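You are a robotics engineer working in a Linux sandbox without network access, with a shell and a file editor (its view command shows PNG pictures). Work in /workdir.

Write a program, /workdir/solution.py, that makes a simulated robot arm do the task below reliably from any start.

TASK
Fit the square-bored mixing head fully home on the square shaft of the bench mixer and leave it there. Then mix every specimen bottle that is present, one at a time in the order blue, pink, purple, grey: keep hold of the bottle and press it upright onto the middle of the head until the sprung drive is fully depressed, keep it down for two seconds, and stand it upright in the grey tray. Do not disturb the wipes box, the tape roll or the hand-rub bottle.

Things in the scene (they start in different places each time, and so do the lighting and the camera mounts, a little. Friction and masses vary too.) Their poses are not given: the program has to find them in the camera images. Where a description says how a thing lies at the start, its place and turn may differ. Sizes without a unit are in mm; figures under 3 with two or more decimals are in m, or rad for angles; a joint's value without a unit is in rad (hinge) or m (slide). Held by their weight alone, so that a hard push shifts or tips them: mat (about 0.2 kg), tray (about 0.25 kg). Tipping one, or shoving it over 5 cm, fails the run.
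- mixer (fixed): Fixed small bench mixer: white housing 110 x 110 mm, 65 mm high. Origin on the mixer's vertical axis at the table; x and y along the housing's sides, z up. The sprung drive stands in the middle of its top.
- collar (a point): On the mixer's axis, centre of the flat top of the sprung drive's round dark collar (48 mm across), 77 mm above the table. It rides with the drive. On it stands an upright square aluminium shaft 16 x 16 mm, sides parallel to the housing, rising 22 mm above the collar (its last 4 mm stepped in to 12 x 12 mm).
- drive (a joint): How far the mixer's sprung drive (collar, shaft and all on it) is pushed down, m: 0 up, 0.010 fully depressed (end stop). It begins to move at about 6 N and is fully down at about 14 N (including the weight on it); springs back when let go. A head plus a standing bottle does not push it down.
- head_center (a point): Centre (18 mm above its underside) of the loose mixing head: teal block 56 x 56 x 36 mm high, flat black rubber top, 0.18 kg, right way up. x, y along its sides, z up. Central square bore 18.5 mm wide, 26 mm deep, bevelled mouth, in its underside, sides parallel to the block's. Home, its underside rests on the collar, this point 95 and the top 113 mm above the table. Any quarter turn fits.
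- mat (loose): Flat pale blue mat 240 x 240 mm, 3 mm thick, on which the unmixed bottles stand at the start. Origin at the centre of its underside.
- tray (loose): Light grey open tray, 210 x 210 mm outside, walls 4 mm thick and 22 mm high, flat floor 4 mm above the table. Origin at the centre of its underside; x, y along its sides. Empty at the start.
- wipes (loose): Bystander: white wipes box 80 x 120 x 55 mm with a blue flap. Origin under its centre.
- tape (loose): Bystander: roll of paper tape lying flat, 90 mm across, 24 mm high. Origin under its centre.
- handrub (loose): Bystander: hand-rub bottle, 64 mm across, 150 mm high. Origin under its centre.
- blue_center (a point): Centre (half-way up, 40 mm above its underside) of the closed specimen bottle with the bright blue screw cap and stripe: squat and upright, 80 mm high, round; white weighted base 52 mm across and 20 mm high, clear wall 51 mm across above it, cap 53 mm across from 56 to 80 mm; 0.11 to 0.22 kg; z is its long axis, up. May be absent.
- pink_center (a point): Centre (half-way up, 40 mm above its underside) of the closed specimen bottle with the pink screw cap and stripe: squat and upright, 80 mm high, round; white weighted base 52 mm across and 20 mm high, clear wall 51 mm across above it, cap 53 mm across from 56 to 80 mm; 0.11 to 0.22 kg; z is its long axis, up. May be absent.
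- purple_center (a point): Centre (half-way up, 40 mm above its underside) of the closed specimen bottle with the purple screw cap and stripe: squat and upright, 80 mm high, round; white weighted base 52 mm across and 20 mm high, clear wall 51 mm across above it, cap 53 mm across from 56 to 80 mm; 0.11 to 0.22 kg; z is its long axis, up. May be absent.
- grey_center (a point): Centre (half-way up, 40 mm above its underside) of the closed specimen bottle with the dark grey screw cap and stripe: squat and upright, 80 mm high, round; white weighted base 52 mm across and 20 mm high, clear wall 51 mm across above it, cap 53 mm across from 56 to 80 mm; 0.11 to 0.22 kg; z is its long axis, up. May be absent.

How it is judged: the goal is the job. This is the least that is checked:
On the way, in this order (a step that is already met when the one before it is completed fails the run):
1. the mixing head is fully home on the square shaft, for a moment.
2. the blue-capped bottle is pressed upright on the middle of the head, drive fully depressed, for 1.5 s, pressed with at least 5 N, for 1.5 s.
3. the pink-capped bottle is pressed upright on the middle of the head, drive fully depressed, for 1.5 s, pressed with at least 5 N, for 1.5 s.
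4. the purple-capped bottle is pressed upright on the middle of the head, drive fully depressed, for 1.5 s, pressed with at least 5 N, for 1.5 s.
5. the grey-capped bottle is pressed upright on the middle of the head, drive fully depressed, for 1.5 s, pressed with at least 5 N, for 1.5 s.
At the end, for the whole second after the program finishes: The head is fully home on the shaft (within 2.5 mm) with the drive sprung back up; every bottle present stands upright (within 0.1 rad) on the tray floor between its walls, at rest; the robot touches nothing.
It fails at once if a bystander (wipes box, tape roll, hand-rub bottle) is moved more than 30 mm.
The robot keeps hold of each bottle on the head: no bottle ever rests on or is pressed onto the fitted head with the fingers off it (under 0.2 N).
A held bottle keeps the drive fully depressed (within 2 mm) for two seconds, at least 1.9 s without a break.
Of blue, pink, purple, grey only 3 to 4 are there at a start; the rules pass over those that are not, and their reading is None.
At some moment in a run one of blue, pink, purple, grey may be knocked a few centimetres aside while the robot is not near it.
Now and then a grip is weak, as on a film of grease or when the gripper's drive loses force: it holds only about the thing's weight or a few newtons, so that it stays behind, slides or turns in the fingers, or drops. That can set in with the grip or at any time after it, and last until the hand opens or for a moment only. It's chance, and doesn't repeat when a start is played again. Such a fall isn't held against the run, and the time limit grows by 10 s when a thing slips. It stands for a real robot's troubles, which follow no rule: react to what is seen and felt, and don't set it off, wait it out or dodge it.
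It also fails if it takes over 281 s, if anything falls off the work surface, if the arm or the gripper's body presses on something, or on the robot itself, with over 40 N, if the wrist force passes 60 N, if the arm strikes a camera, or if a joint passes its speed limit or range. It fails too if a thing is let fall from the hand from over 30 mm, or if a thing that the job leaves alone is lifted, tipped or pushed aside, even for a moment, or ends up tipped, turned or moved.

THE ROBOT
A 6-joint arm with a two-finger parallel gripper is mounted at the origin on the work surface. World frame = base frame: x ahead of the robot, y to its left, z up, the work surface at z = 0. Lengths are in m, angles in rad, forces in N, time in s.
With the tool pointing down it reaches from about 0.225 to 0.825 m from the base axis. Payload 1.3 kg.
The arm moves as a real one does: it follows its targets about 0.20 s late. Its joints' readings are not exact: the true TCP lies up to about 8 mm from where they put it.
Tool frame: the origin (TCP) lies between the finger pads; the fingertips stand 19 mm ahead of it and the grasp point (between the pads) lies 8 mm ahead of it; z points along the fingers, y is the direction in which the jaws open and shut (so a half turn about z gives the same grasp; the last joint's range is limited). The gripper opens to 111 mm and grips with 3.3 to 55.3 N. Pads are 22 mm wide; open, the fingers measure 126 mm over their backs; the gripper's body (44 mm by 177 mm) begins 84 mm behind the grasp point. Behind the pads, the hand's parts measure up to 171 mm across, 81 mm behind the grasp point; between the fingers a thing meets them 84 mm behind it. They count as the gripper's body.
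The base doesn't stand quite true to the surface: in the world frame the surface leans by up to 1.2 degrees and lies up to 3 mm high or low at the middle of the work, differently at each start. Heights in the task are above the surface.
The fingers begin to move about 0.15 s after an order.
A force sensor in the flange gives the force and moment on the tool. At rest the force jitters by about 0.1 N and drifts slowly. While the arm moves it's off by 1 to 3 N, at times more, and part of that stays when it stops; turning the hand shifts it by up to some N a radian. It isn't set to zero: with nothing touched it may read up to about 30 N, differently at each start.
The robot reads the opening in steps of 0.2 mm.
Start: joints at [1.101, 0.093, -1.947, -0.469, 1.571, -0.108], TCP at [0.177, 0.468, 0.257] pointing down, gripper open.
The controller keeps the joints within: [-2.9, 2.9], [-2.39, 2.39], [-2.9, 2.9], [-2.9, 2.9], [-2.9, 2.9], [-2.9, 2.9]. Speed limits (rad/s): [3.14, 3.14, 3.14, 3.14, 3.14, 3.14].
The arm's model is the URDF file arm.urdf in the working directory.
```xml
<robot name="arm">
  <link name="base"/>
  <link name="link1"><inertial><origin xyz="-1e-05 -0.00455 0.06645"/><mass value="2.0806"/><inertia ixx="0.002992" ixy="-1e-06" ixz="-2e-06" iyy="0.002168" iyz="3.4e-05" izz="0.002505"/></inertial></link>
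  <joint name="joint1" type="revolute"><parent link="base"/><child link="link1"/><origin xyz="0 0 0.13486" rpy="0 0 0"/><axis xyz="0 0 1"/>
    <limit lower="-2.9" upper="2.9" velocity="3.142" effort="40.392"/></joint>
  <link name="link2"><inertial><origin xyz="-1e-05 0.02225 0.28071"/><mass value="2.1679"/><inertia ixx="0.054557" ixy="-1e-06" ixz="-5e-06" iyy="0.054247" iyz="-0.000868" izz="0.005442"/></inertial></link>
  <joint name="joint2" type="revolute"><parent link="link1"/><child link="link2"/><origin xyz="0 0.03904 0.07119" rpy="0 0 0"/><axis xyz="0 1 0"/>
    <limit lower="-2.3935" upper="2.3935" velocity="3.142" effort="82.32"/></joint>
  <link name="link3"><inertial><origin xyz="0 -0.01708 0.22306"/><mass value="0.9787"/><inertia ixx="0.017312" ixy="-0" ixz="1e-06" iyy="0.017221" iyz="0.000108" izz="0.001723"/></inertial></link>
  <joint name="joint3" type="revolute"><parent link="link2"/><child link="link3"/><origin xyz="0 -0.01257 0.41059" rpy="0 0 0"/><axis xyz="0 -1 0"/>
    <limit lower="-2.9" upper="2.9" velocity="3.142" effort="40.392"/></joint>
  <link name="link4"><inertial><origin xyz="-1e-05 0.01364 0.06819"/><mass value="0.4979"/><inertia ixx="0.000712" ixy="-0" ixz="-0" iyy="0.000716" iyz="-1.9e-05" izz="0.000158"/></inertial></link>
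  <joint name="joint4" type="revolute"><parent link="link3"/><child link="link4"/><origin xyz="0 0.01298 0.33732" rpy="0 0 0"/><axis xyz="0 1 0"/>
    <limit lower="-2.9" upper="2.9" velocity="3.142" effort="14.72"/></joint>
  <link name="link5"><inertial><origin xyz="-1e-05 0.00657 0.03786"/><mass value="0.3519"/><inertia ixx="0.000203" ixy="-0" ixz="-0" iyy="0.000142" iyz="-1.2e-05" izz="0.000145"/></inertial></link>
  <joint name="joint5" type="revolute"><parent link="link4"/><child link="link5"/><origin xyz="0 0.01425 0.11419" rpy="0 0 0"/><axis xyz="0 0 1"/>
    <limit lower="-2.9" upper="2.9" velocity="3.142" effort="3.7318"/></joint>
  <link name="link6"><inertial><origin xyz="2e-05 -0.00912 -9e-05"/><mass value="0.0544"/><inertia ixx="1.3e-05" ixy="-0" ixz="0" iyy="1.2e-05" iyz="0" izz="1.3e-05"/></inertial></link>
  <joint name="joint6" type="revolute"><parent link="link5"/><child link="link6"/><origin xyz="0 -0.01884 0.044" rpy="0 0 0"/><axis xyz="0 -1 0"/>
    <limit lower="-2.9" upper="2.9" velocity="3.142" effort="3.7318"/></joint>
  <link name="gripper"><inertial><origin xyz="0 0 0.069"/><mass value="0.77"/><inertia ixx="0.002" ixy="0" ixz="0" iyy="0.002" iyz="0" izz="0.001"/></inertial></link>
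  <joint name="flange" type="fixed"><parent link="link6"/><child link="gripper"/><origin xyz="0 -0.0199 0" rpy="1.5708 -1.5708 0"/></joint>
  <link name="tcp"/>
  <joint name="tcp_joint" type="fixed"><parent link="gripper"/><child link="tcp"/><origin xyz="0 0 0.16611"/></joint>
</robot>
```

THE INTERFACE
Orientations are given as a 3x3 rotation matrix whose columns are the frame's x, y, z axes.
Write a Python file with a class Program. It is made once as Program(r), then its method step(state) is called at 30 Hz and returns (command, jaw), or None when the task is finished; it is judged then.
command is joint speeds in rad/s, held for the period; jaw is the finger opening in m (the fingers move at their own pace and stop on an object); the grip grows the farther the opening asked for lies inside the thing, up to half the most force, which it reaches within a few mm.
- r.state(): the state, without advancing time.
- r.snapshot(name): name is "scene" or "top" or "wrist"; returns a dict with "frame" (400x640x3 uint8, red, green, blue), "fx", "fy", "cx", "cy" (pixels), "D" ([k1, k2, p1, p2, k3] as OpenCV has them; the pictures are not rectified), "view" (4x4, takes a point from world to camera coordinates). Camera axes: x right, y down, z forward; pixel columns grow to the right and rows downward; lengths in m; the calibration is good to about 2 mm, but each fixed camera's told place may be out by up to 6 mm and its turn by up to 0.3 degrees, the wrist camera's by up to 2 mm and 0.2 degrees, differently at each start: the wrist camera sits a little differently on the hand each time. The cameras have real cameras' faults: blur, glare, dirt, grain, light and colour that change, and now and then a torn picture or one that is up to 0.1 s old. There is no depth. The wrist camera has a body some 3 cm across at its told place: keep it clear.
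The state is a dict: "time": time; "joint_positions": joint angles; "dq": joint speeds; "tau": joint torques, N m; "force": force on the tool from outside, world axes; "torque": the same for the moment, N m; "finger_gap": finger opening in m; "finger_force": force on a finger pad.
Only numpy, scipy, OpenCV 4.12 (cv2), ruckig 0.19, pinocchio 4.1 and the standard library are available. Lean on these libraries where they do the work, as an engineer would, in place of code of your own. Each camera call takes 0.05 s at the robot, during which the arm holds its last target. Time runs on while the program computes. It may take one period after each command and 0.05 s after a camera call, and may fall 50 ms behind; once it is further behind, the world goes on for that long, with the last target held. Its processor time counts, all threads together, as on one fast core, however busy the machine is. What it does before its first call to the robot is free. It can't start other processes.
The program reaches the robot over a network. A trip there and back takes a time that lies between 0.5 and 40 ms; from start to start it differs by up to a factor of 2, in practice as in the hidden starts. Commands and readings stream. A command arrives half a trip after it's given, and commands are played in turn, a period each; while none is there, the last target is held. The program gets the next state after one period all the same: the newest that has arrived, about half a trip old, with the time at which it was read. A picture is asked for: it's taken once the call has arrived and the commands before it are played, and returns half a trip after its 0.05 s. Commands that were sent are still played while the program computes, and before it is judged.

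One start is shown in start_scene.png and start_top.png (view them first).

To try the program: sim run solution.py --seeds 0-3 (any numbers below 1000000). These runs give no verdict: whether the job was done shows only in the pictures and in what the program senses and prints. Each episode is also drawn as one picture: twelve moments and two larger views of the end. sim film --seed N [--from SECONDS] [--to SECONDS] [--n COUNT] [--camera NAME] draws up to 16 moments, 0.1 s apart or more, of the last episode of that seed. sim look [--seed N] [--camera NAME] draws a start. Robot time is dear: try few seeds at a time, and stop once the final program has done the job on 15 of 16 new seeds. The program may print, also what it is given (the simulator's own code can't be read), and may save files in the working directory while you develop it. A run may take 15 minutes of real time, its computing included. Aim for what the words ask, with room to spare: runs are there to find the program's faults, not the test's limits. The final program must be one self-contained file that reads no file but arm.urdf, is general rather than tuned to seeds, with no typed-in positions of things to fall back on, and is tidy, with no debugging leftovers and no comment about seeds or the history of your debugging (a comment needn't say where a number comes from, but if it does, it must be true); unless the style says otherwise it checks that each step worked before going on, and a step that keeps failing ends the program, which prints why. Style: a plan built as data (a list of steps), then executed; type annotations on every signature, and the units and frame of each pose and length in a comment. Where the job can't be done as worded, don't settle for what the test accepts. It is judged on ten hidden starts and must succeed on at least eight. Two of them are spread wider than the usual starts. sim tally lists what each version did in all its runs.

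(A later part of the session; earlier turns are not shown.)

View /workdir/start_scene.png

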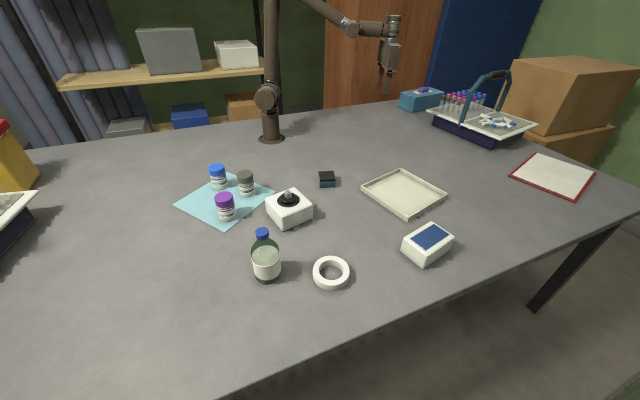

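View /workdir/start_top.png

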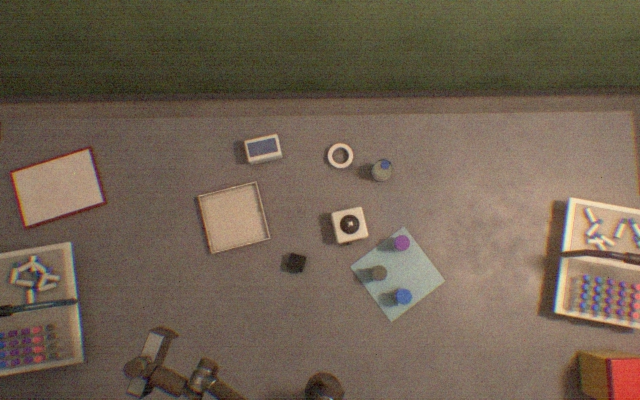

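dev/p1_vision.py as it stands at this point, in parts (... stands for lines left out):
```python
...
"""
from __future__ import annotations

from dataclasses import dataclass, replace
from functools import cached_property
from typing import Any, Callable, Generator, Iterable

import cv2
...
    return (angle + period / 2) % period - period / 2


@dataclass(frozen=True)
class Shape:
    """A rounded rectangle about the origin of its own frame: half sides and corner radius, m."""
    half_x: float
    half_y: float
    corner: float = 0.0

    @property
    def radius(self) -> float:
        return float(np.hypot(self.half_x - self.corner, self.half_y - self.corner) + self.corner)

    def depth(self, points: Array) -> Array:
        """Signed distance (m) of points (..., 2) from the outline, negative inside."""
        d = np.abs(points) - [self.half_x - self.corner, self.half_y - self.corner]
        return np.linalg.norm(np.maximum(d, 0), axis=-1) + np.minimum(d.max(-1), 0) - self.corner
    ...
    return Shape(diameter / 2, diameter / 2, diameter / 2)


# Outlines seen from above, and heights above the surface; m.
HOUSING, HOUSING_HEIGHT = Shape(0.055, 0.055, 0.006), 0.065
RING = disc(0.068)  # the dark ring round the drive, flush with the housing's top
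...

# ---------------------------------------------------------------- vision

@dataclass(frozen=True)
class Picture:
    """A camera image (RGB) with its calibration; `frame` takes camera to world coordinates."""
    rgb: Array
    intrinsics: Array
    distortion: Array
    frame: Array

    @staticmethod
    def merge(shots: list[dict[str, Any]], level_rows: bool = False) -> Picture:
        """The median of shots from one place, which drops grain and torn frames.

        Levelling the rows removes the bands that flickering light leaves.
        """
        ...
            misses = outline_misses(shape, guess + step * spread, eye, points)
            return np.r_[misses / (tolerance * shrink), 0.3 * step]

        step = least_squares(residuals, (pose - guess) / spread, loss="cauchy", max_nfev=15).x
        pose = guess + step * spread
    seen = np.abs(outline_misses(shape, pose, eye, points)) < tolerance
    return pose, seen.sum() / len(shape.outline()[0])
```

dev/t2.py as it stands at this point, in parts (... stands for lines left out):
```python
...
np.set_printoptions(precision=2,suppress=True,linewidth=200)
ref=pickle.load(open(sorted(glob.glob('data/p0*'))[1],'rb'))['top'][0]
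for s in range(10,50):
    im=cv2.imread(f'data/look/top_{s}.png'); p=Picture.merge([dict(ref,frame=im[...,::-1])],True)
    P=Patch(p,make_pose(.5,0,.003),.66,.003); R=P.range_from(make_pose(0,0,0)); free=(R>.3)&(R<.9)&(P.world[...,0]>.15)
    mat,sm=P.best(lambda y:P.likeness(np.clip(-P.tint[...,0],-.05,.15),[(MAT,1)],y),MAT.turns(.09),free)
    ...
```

```bash
cd /workdir; python3 - <<'E'
s=open('dev/p1_vision.py').read()
s=s.replace("""    seen = np.abs(outline_misses(shape, pose, eye, points)) < tolerance
    return pose, seen.sum() / len(shape.outline()[0])
""","""    seen = np.abs(outline_misses(shape, pose, eye, points)) < 1.5 * tolerance
    return pose, seen.sum() / len(shape.outline()[0])


def locate(picture: Picture, shape: Shape, guess: Array, radius: float, spread: Iterable[float],
           rises: Iterable[float] = (0.0,), yaws: Iterable[float] = (0.0,),
           others: Iterable[Array] = ()) -> tuple[Array, float]:
    \"\"\"Search a close-up for a flat face, then refine it; returns its pose and the share of it seen.

    It is sought within `radius` (m) of the guess, at the `rises` (m) above it and the `yaws` (rad)
    from it, and away from the poses of `others`.
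    \"\"\"
    found = []
    for rise in rises:
        patch = Patch(picture, shifted(guess, (0, 0, rise)), shape.radius + radius + 0.006, 0.0012)
        allowed = patch.range_from(guess) < radius
        for other in others:
            allowed &= patch.range_from(other) > 0.04
        found.append(patch.best(lambda yaw: patch.edge_support(shape, yaw), yaws, allowed))
    pose, _ = max(found, key=lambda item: item[1])
    return fit_outline(picture, shape, pose, np.maximum(spread, 1e-6), 0.003)


def triangulate_ring(views: list[Picture], guess: Array) -> tuple[Array, Array]:
    \"\"\"The mixer ring's pose and the wrist camera's mounting error (m, camera x and y).

    Views from opposite turns of the hand separate the two; a sideways step gives the height.
    \"\"\"
    seen = []
    for view in views:
        pose, share = locate(view, RING, guess, 0.035, (0.005, 0.005, 0.015, 0, 0))
        if share < 0.6:
            raise StepFailed("the mixer's drive is not where the top camera showed it")
        seen.append((view.frame, edge_points(view, RING, pose, 0.002)))

    def residuals(v: Array) -> Array:
        shifts = [frame[:3, :2] @ v[4:] for frame, _ in seen]
        return np.concatenate([outline_misses(disc(v[3]), make_pose(*v[:3]), frame[:3, 3] + shift, points + shift)
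                               for (frame, points), shift in zip(seen, shifts)])

    start = np.r_[pose[:3], 2 * RING.radius, 0.0, 0.0]
    fit = least_squares(residuals, start, loss="cauchy", f_scale=5e-4, x_scale=1e-3).x
    yaws = [fit_outline(view, HOUSING, make_pose(*fit[:3], guess[3]),
                        np.array([0.002, 0.002, 0.008, 0.05, 1e-6]), 0.005)[0][3] for view in views]
    return make_pose(*fit[:3], float(np.median(yaws))), fit[4:]


# Tints as (log red/green, log blue/green) against the bare table, measured in the top camera.
TINTS = {"blue": (-0.32, 0.49), "pink": (0.56, 0.17), "purple": (0.31, 0.54),
         "grey": (-0.02, -0.01), "mat": (-0.16, 0.08)}


def colour_of(tint: Array) -> str:
    \"\"\"The nearest known tint; glare may wash a bright colour out to 0.4 of its strength.\"\"\"
    seen = np.array([tint[0] - tint[1], tint[2] - tint[1]])

    def gap(name: str) -> float:
        known = np.array(TINTS[name])
        strength = np.clip(seen @ known / (known @ known), 0.4, 1.2) if name in COLOURS[:3] else 1.0
        return float(np.linalg.norm(seen - strength * known))

    return min(TINTS, key=gap)


def find_caps(patch: Patch, allowed: Array) -> list[tuple[str, Array, float]]:
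    \"\"\"Cap-sized circles in an overhead patch as (colour, pose, edge support), clearest first.\"\"\"
    support, caps, allowed = patch.edge_support(CAP, 0.0), [], allowed.copy()
    while True:
        pose, score = patch.best(lambda _: support, (0.0,), allowed)
        if score < 0.4:
            return caps
        ranges = patch.range_from(pose)
        colour = colour_of(patch.tint[ranges < 0.018].mean(axis=0))
        caps.append((colour, pose, score))
        allowed &= ranges > (0.045 if colour in COLOURS[:3] else 0.02)


def table_patch(picture: Picture, z: float) -> Patch:
    \"\"\"The arm's working area as the top camera shows it in the plane at height z (m).\"\"\"
    return Patch(picture, make_pose(0.5, 0.0, z), 0.66, 0.003)


def within_reach(patch: Patch, limit: float) -> Array:
    \"\"\"The cells ahead of the robot and within `limit` (m) of its base axis.\"\"\"
    ranges = patch.range_from(make_pose(0, 0, 0))
    return (ranges > 0.24) & (ranges < limit) & (patch.world[..., 0] > 0.15)


def head_score(patch: Patch, yaw: float) -> Array:
    \"\"\"High where a dark, sharp-edged square of the head's size lies.\"\"\"
    darkness = patch.mean(patch.brightness, disc(0.12)) - patch.mean(patch.brightness, disc(0.05))
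    return patch.edge_support(HEAD, yaw) + np.clip(darkness, -0.5, 0.5)


def survey_bench(picture: Picture, hidden: Callable[[Patch], Array]) -> dict[str, Thing]:
    \"\"\"Everything but the bottles, from the top camera; `hidden` marks the cells behind the arm.\"\"\"
    searches: list[tuple[str, Shape, float, Callable[[Patch, float], Array]]] = [
        ("mixer", HOUSING, HOUSING_HEIGHT,
         lambda p, yaw: p.likeness(p.brightness, [(HOUSING, 1), (RING, -2), (disc(0.018), 1.2)], yaw)),
        ("mat", MAT, MAT_HEIGHT,
         lambda p, yaw: p.likeness(np.clip(-p.tint[..., 0], -0.05, 0.15), [(MAT, 1)], yaw)),
        ("tray", TRAY, TRAY_HEIGHT, lambda p, yaw: p.edge_support(TRAY, yaw)),
        ("wipes", WIPES, WIPES_HEIGHT,
         lambda p, yaw: p.likeness(p.brightness, [(WIPES, 1), (WIPES_FLAP, -1.3)], yaw)
         + np.clip(p.mean(p.tint[..., 2] - p.tint[..., 0], WIPES_FLAP, yaw), 0, 0.3)),
        ("tape", TAPE, TAPE_HEIGHT, lambda p, yaw: p.likeness(p.brightness, [(TAPE, 1), (TAPE_HOLE, -1)], yaw)),
        ("handrub", HANDRUB, HANDRUB_HEIGHT,
         lambda p, yaw: p.likeness(p.tint[..., 2] - p.tint[..., 0], [(HANDRUB_CAP, 1)], yaw)),
        ("head", HEAD, HEAD_HEIGHT, head_score)]
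    things: dict[str, Thing] = {}
    for name, shape, height, score in searches:
        patch = table_patch(picture, height)
        allowed = within_reach(patch, 1.0) & ~hidden(patch)
        for other in things.values():
            allowed &= patch.range_from(other.pose, other.shape) > 0.5 * shape.half_x
        pose, value = patch.best(lambda yaw: score(patch, yaw), shape.turns(0.07), allowed)
        if value < 0.4:
            raise StepFailed(f"the top camera does not show the {name}")
        things[name] = Thing(shape, pose)
    return things
""")
s=s.replace('''# Outlines seen from above''','''@dataclass
class Thing:
    """An upright prism standing on the surface: its outline and the pose of its top face."""
    shape: Shape
    pose: Array

    def clearance(self, points: Array) -> Array:
        """How far (m) each world point is beside or above it."""
        local = (points - self.pose[:3]) @ rotation(self.pose)
        return np.maximum(self.shape.depth(local[..., :2]), local[..., 2])


# Outlines seen from above''')
s=s.replace('''        step = least_squares(residuals, (pose - guess) / spread, loss="cauchy", max_nfev=15).x
''','''        step = least_squares(residuals, (pose - guess) / spread, loss="cauchy", max_nfev=15).x
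''')
open('dev/p1_vision.py','w').write(s)
E
cat > dev/p2_arm.py <<'E'


# ---------------------------------------------------------------- arm

PERIOD = 1 / 30
JAW_OPEN = 0.111
FINGERTIP = 0.019  # m beyond the TCP
WRIST_TURN = 2.6  # rad; the most the hand's yaw may differ from the arm's bearing
JOINT_STIFFNESS = np.array([1100.0, 1100.0, 900.0, 280.0, 280.0, 280.0])  # N m/rad, approximate
POINT_DOWN = np.diag([1.0, -1.0, -1.0])  # the tool frame in the frame of the hand's pose


def bearing(pose: Array) -> float:
    return float(np.arctan2(pose[1], pose[0]))


def to_polar(pose: Array) -> list[float]:
    """(radius, bearing, z, wrist turn, pitch): moves run straight in these, so they skirt the base."""
    return [float(np.hypot(*pose[:2])), bearing(pose), pose[2], wrapped(pose[3] - bearing(pose)), pose[4]]


def from_polar(polar: list[float]) -> Array:
    radius, angle, z, turn, pitch = polar
    return make_pose(radius * np.cos(angle), radius * np.sin(angle), z, angle + turn, pitch)


def hand_points(pose: Array, opening: float) -> Array:
    """World points over the fingers, the gripper's body and the wrist camera."""
    def block(xs: Iterable[float], ys: Iterable[float], zs: Iterable[float]) -> Array:
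        return np.array(list(product(xs, ys, zs)))

    backs = np.outer([-1, 1], [opening / 2, opening / 2 + 0.008]).ravel()
    local = np.vstack([block((-0.012, 0, 0.012), backs, np.linspace(-FINGERTIP, 0.073, 6)),
                       block((-0.022, 0, 0.022), np.linspace(-0.089, 0.089, 9), (0.073, 0.12, 0.2)),
                       block((0.045, 0.09), (-0.045, 0.0, 0.045), (0.125, 0.17))])
    return pose[:3] + local @ rotation(pose).T


class Arm:
    """Moves and force-guided pushes as generators of joint-speed commands."""

    def __init__(self, state: State) -> None:
        self.model = pin.buildModelFromUrdf("arm.urdf")
        self.data = self.model.createData()
        self.tcp = self.model.getFrameId("tcp")
        self.state = state
        self.jaw = JAW_OPEN
        self.joints = np.array(state["joint_positions"], float)  # the controller's target
        self.pose = self.measured()  # the hand's target
        self.slack = self.joints - self.solve(self.pose)  # joint error still to be worked off
        self.forces: deque[Array] = deque(maxlen=6)  # recent readings, tool frame
        self.zero = np.zeros(3)
        self.sense(state)

    def sense(self, state: State) -> None:
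        self.state = state
        self.forces.append(self.tool(state["joint_positions"]).rotation.T @ state["force"])

    def tool(self, joints: Array) -> pin.SE3:
        pin.framesForwardKinematics(self.model, self.data, np.asarray(joints, float))
        return self.data.oMf[self.tcp].copy()

    def jacobian(self, joints: Array) -> Array:
        return pin.computeFrameJacobian(self.model, self.data, joints, self.tcp, pin.LOCAL_WORLD_ALIGNED)

    def measured(self) -> Array:
        """The hand's pose by the joint readings."""
        tool = self.tool(self.state["joint_positions"])
        _, pitch, yaw = pin.rpy.matrixToRpy(tool.rotation @ POINT_DOWN)
        return make_pose(*tool.translation, yaw, pitch)

    def skeleton(self) -> Array:
        """World points along the links, from the base to the TCP."""
        tool = self.tool(self.state["joint_positions"])
        return np.array([frame.translation for frame in self.data.oMi] + [tool.translation])

    def solve(self, pose: Array) -> Array:
        """The joints nearest the present target that put the hand at the pose."""
        joints, axes = self.joints.copy(), rotation(pose) @ POINT_DOWN
        for _ in range(40):
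            tool = self.tool(joints)
            error = np.r_[pose[:3] - tool.translation, pin.log3(axes @ tool.rotation.T)]
            if np.abs(error).max() < 1e-6:
                if (np.abs(joints) > self.model.upperPositionLimit - 0.05).any():
                    break
                return joints
            step = np.linalg.lstsq(self.jacobian(joints), error, rcond=1e-4)[0]
            joints += step / max(1.0, np.abs(step).max() / 0.3)
        raise StepFailed(f"the pose {pose.round(3)} is out of reach")

    def tare(self) -> None:
        self.zero = np.mean(self.forces, axis=0)

    def felt(self) -> Array:
        """Force on the hand since the last tare; N, world axes."""
        recent = np.mean(list(self.forces)[-2:], axis=0)
        return self.tool(self.state["joint_positions"]).rotation @ (recent - self.zero)

    def command(self, pose: Array, load: float = 0.0) -> Motion:
        """One period toward a pose; cancels the sideways bend that an upward load (N) gives the arm."""
        joints = self.solve(pose)
        if load:
            jacobian = self.jacobian(joints)
            bend = jacobian @ (jacobian[2] * load / JOINT_STIFFNESS)
            joints -= np.linalg.solve(jacobian, bend * [1, 1, 0, 1, 1, 1])
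        self.slack -= np.clip(self.slack, -0.05 * PERIOD, 0.05 * PERIOD)
        speeds = np.clip((joints + self.slack - self.joints) / PERIOD, -2.4, 2.4)
        self.joints, self.pose = self.joints + speeds * PERIOD, pose
        yield speeds

    def hold(self, seconds: float) -> Motion:
        for _ in range(round(seconds / PERIOD)):
            yield from self.command(self.pose)

    def settle(self) -> Motion:
        """Wait until the hand has caught up with its target and stands still."""
        yield from self.hold(0.3)
        for _ in range(10):
            before = self.measured()
            yield from self.hold(0.1)
            if np.abs((self.measured() - before) * [1, 1, 1, 0.1, 0.2]).max() < 0.0003:
                return

    def resync(self) -> Motion:
        """In free air, take the readings as the controller's target, which the arm does not report."""
        yield from self.settle()
        self.joints = np.array(self.state["joint_positions"], float)
        self.slack = self.joints - self.solve(self.pose)

    def move(self, goal: Array, speed: float = 0.3, limit: float = 14.0,
             check: Callable[[], None] = lambda: None) -> Motion:
        """Go to a pose at up to `speed` (m/s); brakes and fails if `check` does or a force passes `limit`."""
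        self.tare()
        planner, wish, step = ruckig.Ruckig(5, PERIOD), ruckig.InputParameter(5), ruckig.OutputParameter(5)
        wish.current_position, wish.target_position = to_polar(self.pose), to_polar(goal)
        wish.max_velocity = [speed, speed / 0.55, speed, 4 * speed, 2.5 * speed]
        wish.max_acceleration = [0.7, 1.2, 0.7, 3.0, 1.5]
        wish.max_jerk = [4.0, 7.0, 4.0, 15.0, 8.0]
        wish.synchronization = ruckig.Synchronization.Phase
        trouble, running = None, True
        while running:
            running = planner.update(wish, step) == ruckig.Result.Working
            step.pass_to_input(wish)
            yield from self.command(from_polar(step.new_position))
            if np.linalg.norm(self.felt()) > limit:
                yield from self.give_way()
                raise StepFailed("the hand ran into something")
            if trouble is None:
                try:
                    check()
                except StepFailed as failure:
                    trouble, wish.control_interface = failure, ruckig.ControlInterface.Velocity
        if trouble:
            raise trouble

    def give_way(self) -> Motion:
        """Pull the target back to where the hand is, which takes the load off it."""
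        start, here = self.pose, self.measured()
        ticks = 1 + int(np.linalg.norm(here[:3] - start[:3]) / (0.15 * PERIOD))
        for tick in range(1, ticks + 1):
            yield from self.command(start + np.r_[here[:3] - start[:3], 0, 0] * tick / ticks)

    def push(self, force: float, floor: float, speed: float, seconds: float = 0.0) -> Motion:
        """Go down until a force (N) has been kept for `seconds`, yielding sideways.

        Returns False if the TCP gets down to `floor` (m) first. The caller tares beforehand.
        """
        give = float(np.sum(self.jacobian(self.joints)[2] ** 2 / JOINT_STIFFNESS))  # m/N
        load, since, deadline = 0.0, None, self.state["time"] + seconds + 15.0
        while self.measured()[2] > floor and self.state["time"] < deadline:
            felt, now = self.felt(), self.state["time"]
            since = (since or now) if felt[2] > 0.85 * force else None
            if since and now - since >= seconds:
                return True
            load += 0.25 * (max(felt[2], 0.0) - load)
            sideways = 0.0004 * (felt[:2] - np.clip(felt[:2], -1.5, 1.5))
            down = speed if felt[2] < 0.55 * force else np.clip(2.0 * give * (force - felt[2]), -speed, speed)
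            yield from self.command(self.pose + PERIOD * np.r_[sideways, -down, 0, 0], load)
        return False

    def set_jaw(self, opening: float) -> Motion:
        """Order an opening (m) and wait until the fingers have stopped."""
        self.jaw = opening
        yield from self.hold(0.4)
        for _ in range(15):
            before = self.state["finger_gap"]
            yield from self.hold(0.1)
            if abs(self.state["finger_gap"] - before) < 0.0005:
                return
E
sed -i 's/^from dataclasses import/from collections import deque\nfrom dataclasses import/; s/^from typing import/from itertools import product\nfrom typing import/' dev/p1_vision.py
cat > dev/p3_task.py <<'E'


# ---------------------------------------------------------------- the job

LOOK_HEIGHT = 0.195  # m, TCP above the surface; the fingertips clear everything on the bench
CARRY_MARGIN = 0.025  # m under a carried thing
FINGER_ROOM = 0.011  # m between each open finger and the thing
HEAD_GRIP, BOTTLE_GRIP = 0.007, 0.024  # m, TCP below the top face
SEAT_FORCE, MIX_FORCE, TOUCH_FORCE = 17.0, 19.5, 4.5  # N; the drive bottoms out at about 14 N
MIX_SECONDS = 2.4


@dataclass
class Grip:
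    """A thing in the hand; `offset` (m) and `turn` (rad) give its top face in the hand's pose frame."""
    name: str
    height: float
    width: float
    origin: Array  # the hand's pose when it was picked up
    offset: Array
    turn: float = 0.0
    lean: float = 0.0  # rad, about the jaw axis

    @property
    def hang(self) -> float:
        """From the TCP down to the thing's underside, m."""
        return self.height - self.offset[2]

    def hand_for(self, base: Array, yaw: float) -> Array:
        """The hand pose at a yaw that puts the centre of the thing's underside at `base`."""
        underside = self.offset - rotation(make_pose(0, 0, 0, 0, self.lean))[:, 2] * self.height
        return shifted(make_pose(*base[:3], yaw), -underside)


class Cell:
    """The robot, what it knows of the bench, and the skills that the plan's steps are made of."""

    def __init__(self, robot: Any) -> None:
        self.robot = robot
        self.arm = Arm(robot.state())
        self.things: dict[str, Thing] = {}
        self.levels = [make_pose(0, 0, 0)]  # points measured on the surface
        self.top_error = np.zeros(3)  # m, world axes
        self.wrist_error = np.zeros(2)  # m, camera x and y
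        self.grip: Grip | None = None
        self.mixed: set[str] = set()

    # ---- knowledge

    def surface(self, pose: Array) -> float:
        """Height (m) of the surface at the nearest place where it was measured."""
        return float(min(reversed(self.levels), key=lambda level: distance(level, pose))[2])

    def obstacles(self, skip: str = "") -> list[Thing]:
        solid = [thing for name, thing in self.things.items() if name not in (skip, "mat", "tray")]
        mixer, tray = self.things["mixer"].pose, self.things["tray"].pose
        solid.append(Thing(disc(0.048), shifted(mixer, (0, 0, SHAFT_HEIGHT - HOUSING_HEIGHT))))
        for side in range(4):
            wall = shifted(tray + [0, 0, 0, side * np.pi / 2, 0], (TRAY.half_x - TRAY_WALL / 2, 0, 0))
            solid.append(Thing(Shape(TRAY_WALL / 2, TRAY.half_y), wall))
        return solid

    def roomiest(self, poses: list[Array], opening: float, skip: str) -> Array:
        """The hand pose with the most room round it and, given enough, the least turn of the wrist."""
        solid = self.obstacles(skip)

        def merit(pose: Array) -> float:
            points, turn = hand_points(pose, opening), abs(to_polar(pose)[3])
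            room = min(thing.clearance(points).min() for thing in solid)
            return min(room, 0.02) - 0.001 * turn - (turn > WRIST_TURN)

        return max(poses, key=merit)

    def behind_arm(self, patch: Patch, eye: Array) -> Array:
        """The patch's cells that the arm hides from a camera at `eye`."""
        links = self.arm.skeleton()
        points = np.vstack([np.linspace(a, b, 9) for a, b in zip(links, links[1:])]
                           + [hand_points(self.arm.measured(), self.arm.jaw)])
        scale = (patch.centre[2] - eye[2]) / (points[:, 2:] - eye[2])
        cells = ((eye + (points - eye) * scale)[:, :2] - patch.centre[:2]) / patch.cell + patch.count
        mask = np.zeros(patch.brightness.shape, np.uint8)
        for row, column in cells:
            cv2.circle(mask, (round(column), round(row)), round(0.07 / patch.cell), 1, -1)
        return mask > 0

    # ---- looking

    def top_picture(self, count: int = 3) -> Picture:
        shots = [self.robot.snapshot("top") for _ in range(count)]
        return Picture.merge(shots, level_rows=True).moved(self.top_error)

    def wrist_picture(self) -> Motion:
        yield from self.arm.settle()
        picture = Picture.merge([self.robot.snapshot("wrist") for _ in range(3)])
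        return picture.moved(picture.frame[:3, :2] @ self.wrist_error)

    def track_bottles(self) -> None:
        """Update from the top camera where the standing bottles are; any of them may have been knocked."""
        picture, mat = self.top_picture(), self.things["mat"]
        patch = table_patch(picture, mat.pose[2] + BOTTLE_HEIGHT)
        hidden = self.behind_arm(patch, picture.frame[:3, 3])
        allowed = within_reach(patch, 0.9) & ~hidden
        for name in ("mixer", "head", "wipes", "tape", "handrub"):
            allowed &= patch.range_from(self.things[name].pose, self.things[name].shape) > 0.022
        caps = find_caps(patch, allowed)
        for colour in COLOURS:
            known = self.things.get(colour)
            if known is None:
                choices = [(score, pose) for name, pose, score in caps if name == colour and score > 0.5
                           and mat.clearance(at_height(pose, -1)[:3]) < (-0.022 if colour == "grey" else 0.05)]
            elif (self.grip and self.grip.name == colour) or hidden[patch.range_from(known.pose) < 0.01].any():
                continue
            else:
                choices = [(score + 0.25 * (distance(pose, known.pose) < 0.015), pose) for name, pose, score in caps
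                           if name == colour and distance(pose, known.pose) < 0.1]
            if choices:
                pose = max(choices, key=lambda choice: choice[0])[1]
                self.things[colour] = Thing(CAP, at_height(pose, known.pose[2]) if known else pose)

    def look_at(self, name: str, yaw: float, radius: float) -> Motion:
        """Measure a standing thing from above with the wrist camera; returns whether it was there."""
        thing = self.things[name]
        yield from self.travel(make_pose(*thing.pose[:2], self.surface(thing.pose) + LOOK_HEIGHT, yaw))
        picture = yield from self.wrist_picture()
        others = [other.pose for key, other in self.things.items() if key in COLOURS and key != name]
        pose, share = locate(picture, thing.shape, thing.pose, radius, (0.004, 0.004, 0.004, 0.1 * (name == "head"), 0),
                             yaws=thing.shape.turns(0.06), others=others)
        if share < (0.35 if name == "pink" else 0.6):
            return False
        thing.pose = pose
        return True

    def inspect_grip(self) -> Motion:
        """Measure with the wrist camera how the held thing sits in the hand; returns how far (m) it rose."""
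        picture = yield from self.wrist_picture()
        self.check_grip()
        grip, hand = self.grip, self.arm.measured()
        is_head = grip.name == "head"
        pose, share = locate(picture, HEAD if is_head else CAP, shifted(hand, grip.offset), 0.008,
                             (0.003, 0.003, 0.003, 0.02 * is_head, 0.05), rises=np.arange(-0.04, 0.025, 0.004))
        if share < 0.35:
            return 0.0
        before = grip.offset[2]
        grip.offset = (pose[:3] - hand[:3]) @ rotation(hand)
        grip.turn, grip.lean = wrapped(pose[3] - hand[3]), pose[4] - hand[4]
        return grip.offset[2] - before

    # ---- handling

    def check_grip(self) -> None:
        if self.grip and self.arm.state["finger_gap"] < self.grip.width - 0.01:
            name, self.grip = self.grip.name, None
            raise StepFailed(f"{name} slipped out of the fingers")

    def go(self, goal: Array, speed: float = 0.3, limit: float = 14.0) -> Motion:
        yield from self.arm.move(goal, speed, limit, self.check_grip)

    def travel(self, goal: Array) -> Motion:
        """Up, across above everything near the way, and down to the goal."""
        start, skip = self.arm.pose, self.grip.name if self.grip else ""
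        way = np.array([from_polar(p) for p in np.linspace(to_polar(start), to_polar(goal), 40)])
        way[:, 2] = -1.0
        tops = [thing.pose[2] for thing in self.obstacles(skip) if thing.clearance(way[:, :3]).min() < 0.065]
        hang = self.grip.hang if self.grip else FINGERTIP
        z = max(max(tops, default=self.surface(goal)) + hang + CARRY_MARGIN, goal[2])
        if start[2] < z - 0.005:
            yield from self.go(at_height(start, z), 0.2)
        yield from self.go(at_height(goal, z))
        if z > goal[2] + 0.001:
            yield from self.go(goal, 0.12)

    def grasp(self, name: str, hand: Array, width: float, height: float) -> Motion:
        """Come down on a measured thing, close on it, lift it a little and check that it came along."""
        top = self.things[name].pose
        self.arm.jaw = width + 2 * FINGER_ROOM
        yield from self.travel(at_height(hand, top[2] + FINGERTIP + 0.012))
        yield from self.arm.settle()
        yield from self.go(hand, 0.04, 7.0)
        yield from self.arm.settle()
        yield from self.arm.set_jaw(width - 0.02)
        if abs(self.arm.state["finger_gap"] - width) > 0.005:
            raise StepFailed(f"the fingers did not close on {name}")
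        self.grip = Grip(name, height, width, hand, np.array([0, 0, top[2] - hand[2]]))
        yield from self.inspect_grip()
        yield from self.go(shifted(hand, (0, 0, 0.015)), 0.06)
        if abs((yield from self.inspect_grip())) > 0.004:
            raise StepFailed(f"{name} slid in the fingers")

    def set_down(self, base: Array, yaw: float, doubt: float) -> Motion:
        """Lower the held thing until it is felt to stand, within `doubt` (m) of `base`, and let go."""
        yield from self.travel(shifted(self.grip.hand_for(base, yaw), (0, 0, doubt)))
        yield from self.inspect_grip()
        floor = max(self.grip.hand_for(base, yaw)[2] - doubt - 0.005, base[2] + FINGERTIP + 0.002)
        self.arm.tare()
        yield from self.arm.push(TOUCH_FORCE, floor, 0.010)
        yield from self.arm.give_way()
        yield from self.release()

    def release(self) -> Motion:
        yield from self.arm.hold(0.2)
        self.check_grip()
        grip, hand = self.grip, self.arm.measured()
        self.things[grip.name].pose = np.r_[shifted(hand, grip.offset)[:3], hand[3] + grip.turn, 0]
        self.grip = None
        yield from self.arm.set_jaw(grip.width + 2 * FINGER_ROOM)
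        yield from self.rise()

    def rise(self) -> Motion:
        pose = self.arm.pose
        yield from self.go(at_height(pose, max(pose[2], self.surface(pose) + LOOK_HEIGHT)), 0.2, 25.0)
        self.arm.jaw = JAW_OPEN

    def recover(self) -> Motion:
        """After a failed step: put back whatever is still held, and get the open hand clear."""
        if self.grip:
            grip = self.grip
            base = self.things[grip.name].pose - [0, 0, grip.height, 0, 0]
            yield from self.set_down(base, grip.origin[3], 0.008)
        else:
            self.arm.jaw = max(self.arm.jaw, 0.075)
            yield from self.rise()

    # ---- steps

    def survey(self) -> Motion:
        yield from self.arm.hold(0.3)
        picture = self.top_picture(5)
        self.things = survey_bench(picture, lambda patch: self.behind_arm(patch, picture.frame[:3, 3]))
        self.track_bottles()
        if sum(colour in self.things for colour in COLOURS) < 3:
            raise StepFailed("the top camera shows fewer than three bottles")

    def measure_mixer(self) -> Motion:
        """Fix the mixer with the wrist camera, and correct both cameras' told places by it."""
        rough, views = self.things["mixer"].pose, []
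        for turn, step in ((np.pi / 2, 0.0), (-np.pi / 2, 0.0), (-np.pi / 2, -0.05)):
            yield from self.travel(shifted(make_pose(*rough[:2], LOOK_HEIGHT, bearing(rough) + turn), (0, step, 0)))
            if not views:
                yield from self.arm.resync()
            views.append((yield from self.wrist_picture()))
        mixer, self.wrist_error = triangulate_ring(views, rough)
        self.top_error = mixer[:3] - rough[:3]
        for thing in self.things.values():
            thing.pose = thing.pose + np.r_[self.top_error, 0, 0]
        self.things["mixer"].pose = mixer
        self.levels = [shifted(mixer, (0, 0, -HOUSING_HEIGHT))]

    def head_grasp(self) -> Array:
        top = self.things["head"].pose
        poses = [make_pose(*top[:2], top[2] - HEAD_GRIP, top[3] + k * np.pi / 2) for k in range(4)]
        return self.roomiest(poses, 2 * (HEAD.half_y + FINGER_ROOM), "head")

    def pick_head(self) -> Motion:
        if not (yield from self.look_at("head", self.head_grasp()[3], 0.025)):
            raise StepFailed("the wrist camera does not show the head")
        yield from self.grasp("head", self.head_grasp(), 2 * HEAD.half_y, HEAD_HEIGHT)

    def fit_head(self) -> Motion:
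        """Push the head onto the shaft until the drive bottoms out; try round about if it catches."""
        grip, mixer = self.grip, self.things["mixer"].pose
        collar = shifted(mixer, (0, 0, COLLAR_HEIGHT - HOUSING_HEIGHT))
        lead = SHAFT_HEIGHT - COLLAR_HEIGHT + 0.007
        poses = [grip.hand_for(collar, mixer[3] + k * np.pi / 2 - grip.turn) for k in range(4)]
        yaw = self.roomiest(poses, grip.width + 2 * FINGER_ROOM, "head")[3]
        yield from self.travel(shifted(grip.hand_for(collar, yaw), (0, 0, lead + 0.015)))
        for dx, dy in ((0, 0), (1, 0), (-1, 0), (0, 1), (0, -1), (1, 1), (-1, -1), (1, -1), (-1, 1)):
            yield from self.inspect_grip()
            if abs(grip.lean) > 0.1:
                raise StepFailed("the head turned in the fingers")
            home = grip.hand_for(shifted(collar, (0.004 * dx, 0.004 * dy, 0)), yaw)
            yield from self.go(shifted(home, (0, 0, lead)), 0.05)
            yield from self.arm.settle()
            self.arm.tare()
            firm = yield from self.arm.push(SEAT_FORCE, home[2] - DRIVE_TRAVEL - 0.008, 0.012, 0.3)
            stop = self.arm.measured()
            yield from self.arm.give_way()
            yield from self.go(at_height(self.arm.pose, stop[2] + (DRIVE_TRAVEL - 0.001) * firm), 0.03, 40.0)
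            yield from self.inspect_grip()
            if self.arm.measured()[2] - grip.hang < collar[2] + 0.008:
                yield from self.release()
                return
            yield from self.go(shifted(self.arm.pose, (0, 0, 0.01)), 0.05)
            if not firm:
                raise StepFailed("the head slid in the fingers")
        raise StepFailed("the head does not go onto the shaft")

    def check_head(self) -> Motion:
        mixer, head = self.things["mixer"].pose, self.things["head"]
        home = shifted(mixer, (0, 0, COLLAR_HEIGHT + HEAD_HEIGHT - HOUSING_HEIGHT))
        yield from self.look_at("head", self.arm.pose[3], 0.012)
        if distance(head.pose, home) > 0.006 or abs(head.pose[2] - home[2]) > 0.008:
            raise StepFailed("the head is not home")
        head.pose = home

    def bottle_grasp(self, top: Array, colour: str) -> Array:
        poses = [make_pose(*top[:2], top[2] - BOTTLE_GRIP, bearing(top) + turn) for turn in np.linspace(-1.6, 1.6, 33)]
        return self.roomiest(poses, 2 * (CAP.radius + FINGER_ROOM), colour)

    def pick_bottle(self, colour: str) -> Motion:
        yield from self.arm.settle()
        self.track_bottles()
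        yaw = self.bottle_grasp(self.things[colour].pose, colour)[3]
        if not (yield from self.look_at(colour, yaw, 0.05 if colour == "grey" else 0.02)):
            raise StepFailed(f"the wrist camera does not show the {colour} bottle")
        yield from self.grasp(colour, self.bottle_grasp(self.things[colour].pose, colour), 2 * CAP.radius, BOTTLE_HEIGHT)

    def mix_bottle(self, colour: str) -> Motion:
        """Press the held bottle onto the middle of the head, keep the drive down, and lift it off."""
        if colour in self.mixed:
            return
        grip, head = self.grip, self.things["head"].pose
        yaw = bearing(head) + 0.5 * to_polar(self.arm.pose)[3]
        yield from self.travel(shifted(grip.hand_for(head, yaw), (0, 0, CARRY_MARGIN)))
        yield from self.inspect_grip()
        if abs(grip.lean) > 0.1:
            raise StepFailed(f"the {colour} bottle turned in the fingers")
        touch = grip.hand_for(head, yaw)
        yield from self.go(shifted(touch, (0, 0, 0.007)), 0.05)
        yield from self.arm.settle()
        self.arm.tare()
        floor = min(touch[2], head[2] + BOTTLE_HEIGHT - BOTTLE_GRIP) - DRIVE_TRAVEL - 0.009
        firm = yield from self.arm.push(MIX_FORCE, floor, 0.012, MIX_SECONDS)
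        bottomed = self.arm.measured()[2] < touch[2] - DRIVE_TRAVEL + 0.006
        yield from self.arm.give_way()
        yield from self.go(at_height(self.arm.pose, touch[2] + 0.01), 0.04, 40.0)
        if firm and bottomed:
            self.mixed.add(colour)
        yield from self.inspect_grip()
        if colour not in self.mixed:
            raise StepFailed(f"the {colour} bottle did not keep the drive down")

    def tray_spot(self, colour: str) -> Array:
        """A free place on the tray's floor, as near to a corner as leaves room for the fingers."""
        tray = self.things["tray"].pose
        others = [thing.pose for name, thing in self.things.items() if name in COLOURS and name != colour]

        def merit(local: tuple[float, float]) -> float:
            spot = shifted(tray, (*local, 0))
            room = min([distance(spot, other) for other in others] + [0.09])
            return room + 0.2 * (abs(local[0]) + abs(local[1])) + 0.005 * np.hypot(*spot[:2])

        local = max(product(np.linspace(-0.052, 0.052, 9), repeat=2), key=merit)
        spot = shifted(tray, (*local, 0))
        return at_height(spot, self.surface(spot) + TRAY_FLOOR)

    def store_bottle(self, colour: str) -> Motion:
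        self.track_bottles()
        base = self.tray_spot(colour)
        yaw = self.bottle_grasp(shifted(base, (0, 0, BOTTLE_HEIGHT)), colour)[3]
        yield from self.set_down(base, yaw, 0.014)
        top = self.things[colour].pose
        self.levels.append(shifted(top, (0, 0, -BOTTLE_HEIGHT - TRAY_FLOOR)))
        if not (yield from self.look_at(colour, yaw, 0.015)) or not self.in_tray(colour):
            raise StepFailed(f"the {colour} bottle is not standing in the tray")

    def in_tray(self, colour: str) -> bool:
        return self.things["tray"].clearance(at_height(self.things[colour].pose, -1)[:3]) < -0.02


# ---------------------------------------------------------------- the plan

@dataclass(frozen=True)
class Step:
    """One step of the plan; after a failure the plan is taken up again at the step named `retry`."""
    name: str
    action: Callable[[], Motion]
    retry: str
    needs: str = ""  # a thing without which the step is passed over


def build_plan(cell: Cell) -> list[Step]:
    plan = [Step("survey the bench", cell.survey, "survey the bench"),
            Step("measure the mixer", cell.measure_mixer, "survey the bench"),
            Step("pick the head", cell.pick_head, "pick the head"),
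            Step("fit the head", cell.fit_head, "pick the head"),
            Step("check the head", cell.check_head, "pick the head")]
    for colour in COLOURS:
        pick = f"pick {colour}"
        plan += [Step(pick, partial(cell.pick_bottle, colour), pick, colour),
                 Step(f"mix {colour}", partial(cell.mix_bottle, colour), pick, colour),
                 Step(f"store {colour}", partial(cell.store_bottle, colour), pick, colour)]
    return plan


class Program:
    MAX_FAILURES = 4  # of one step

    def __init__(self, r: Any) -> None:
        cv2.setNumThreads(1)
        self.cell = Cell(r)
        self.motion = self.execute(build_plan(self.cell))

    def execute(self, plan: list[Step]) -> Motion:
        names, failures, index = [step.name for step in plan], Counter(), 0
        while index < len(plan):
            step = plan[index]
            try:
                if not step.needs or step.needs in self.cell.things:
                    yield from step.action()
                index += 1
            except StepFailed as failure:
                failures[step.name] += 1
                print(f"{self.cell.arm.state['time']:.1f} s, {step.name}: {failure}")
                yield from self.cell.recover()
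                if failures[step.name] >= self.MAX_FAILURES:
                    print(f"Stopped: '{step.name}' keeps failing.")
                    return
                index = names.index(step.retry)
        print("Done.")

    def step(self, state: State) -> tuple[Array, float] | None:
        self.cell.arm.sense(state)
        speeds = next(self.motion, None)
        return None if speeds is None else (speeds, self.cell.arm.jaw)
E
sed -i 's/^from collections import deque/from collections import Counter, deque/; s/^from functools import cached_property/from functools import cached_property, partial/' dev/p1_vision.py
cat > dev/wrap.py <<'E'


# ================= development wrapper =================
import pickle as _pk, time as _tm, traceback as _tb, inspect as _in
np.set_printoptions(precision=4, suppress=True, linewidth=200)
_L = dict(states=[], shots=[], events=[], loc=[])
_now = [0.0]
def _ev(*a):
    _L['events'].append(f"{_now[0]:6.1f} " + " ".join(str(x) for x in a))
class _R:
    def __init__(s, r): s.r = r
    def state(s): return s.r.state()
    def snapshot(s, n):
        p = s.r.snapshot(n); _L['shots'].append((_now[0], n, p)); return p
_locate = locate
def locate(picture, shape, guess, radius, spread, *a, **k):
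    o = _locate(picture, shape, guess, radius, spread, *a, **k)
    _ev('   locate', shape.half_x, 'guess', guess, '->', o[0], round(o[1], 2))
    _L['loc'].append((_now[0], len(_L['shots']), picture.frame, (shape.half_x, shape.half_y, shape.corner), guess, o)); return o
def _wrap(cls, name, after=None):
    f = getattr(cls, name)
    def g(self, *a, **k):
        if not after: _ev(name, *a)
        o = yield from f(self, *a, **k)
        if after: _ev(name, after(self, o, a))
        return o
    setattr(cls, name, g)
for _n in ('survey', 'pick_head', 'fit_head', 'check_head', 'pick_bottle', 'mix_bottle', 'store_bottle', 'recover', 'set_down', 'release', 'grasp', 'search', 'stand_up', 'final_check', 'lift_off'):
    if hasattr(Cell, _n): _wrap(Cell, _n)
_wrap(Cell, 'measure_mixer', lambda s, o, a: (s.things['mixer'].pose, 'top', s.top_error, 'wrist', s.wrist_error, list(s.things)))
_wrap(Cell, 'inspect_grip', lambda s, o, a: f"{s.grip.offset*1e3} turn {s.grip.turn:.3f} lean {s.grip.lean:.3f} ret {o} gap {s.arm.state['finger_gap']:.4f} f {s.arm.state['finger_force']:.1f}")
_wrap(Arm, 'push', lambda s, o, a: f"{o} {np.array(a)} at {s.measured()} felt {s.felt().round(1)}")
_P = Program
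class Program(_P):
    def __init__(self, r):
        super().__init__(_R(r))
    def step(self, state):
        _now[0] = state['time']; a = self.cell.arm
        try: o = super().step(state)
        except Exception: print(_tb.format_exc()); o = None
        _L['states'].append((state, a.pose.copy(), a.joints.copy(), a.jaw, a.felt(), a.measured()))
        if o is None or (state['time'] > 275 and not _L.get('saved')):
            _L['saved'] = True
            _L['things'] = {k: t.pose for k, t in self.cell.things.items()}
            name = f"data/run_{_tm.time():.2f}"
            _pk.dump(_L, open(name + '.pkl', 'wb')); open(name + '.txt', 'w').write("\n".join(_L['events']) + "\n"); print(name)
        return o
E
cat > dev/build.sh <<'E'
cd /workdir; cat dev/p1_vision.py dev/p2_arm.py dev/p3_task.py > solution.py; cat solution.py dev/wrap.py $1 > dev/logged.py
E
sh dev/build.sh
cat > dev/t4.py <<'E'
import sys; sys.path.insert(0,'.')
from solution import *
import pickle,glob,time
cv2.setNumThreads(1)
ref=pickle.load(open(sorted(glob.glob('data/p0*'))[1],'rb'))['top'][0]; out=[]
class R:
    def state(s): return dict(time=0,joint_positions=np.array([1.101, 0.093, -1.947, -0.469, 1.571, -0.108]),force=np.zeros(3),finger_gap=.111)
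    def snapshot(s,n): return dict(ref,frame=im[...,::-1].copy())
a,b=int(sys.argv[1]),int(sys.argv[2])
for s in range(a,b):
    im=cv2.imread(f'data/look/top_{s}.png'); c=Cell(R()); t=time.process_time()
    try: list(c.survey())
    except StepFailed as e: print(s,e)
    if s==a: print(time.process_time()-t)
    V=ref['view']; K=Picture.merge([ref]).intrinsics
    for k,th in c.things.items():
        P=th.pose[:3]+th.shape.outline(40)[0]@rotation(th.pose)[:,:2].T; q=(P@V[:3,:3].T+V[:3,3])@K.T
        cv2.polylines(im,[(q[:,:2]/q[:,2:]).round().astype('i4')],True,dict(mixer=(0,0,255),head=(0,255,255),blue=(255,255,0),pink=(255,255,255),purple=(255,0,255),grey=(0,128,255)).get(k,(0,255,0)))
    out.append(im[100:380,130:510])
cv2.imwrite('m.png',np.vstack([np.hstack(out[i:i+5]) for i in range(0,len(out),5)]))
E
python3 dev/t4.py 10 50
```

View /workdir/m.png

```text
2.5383771
```

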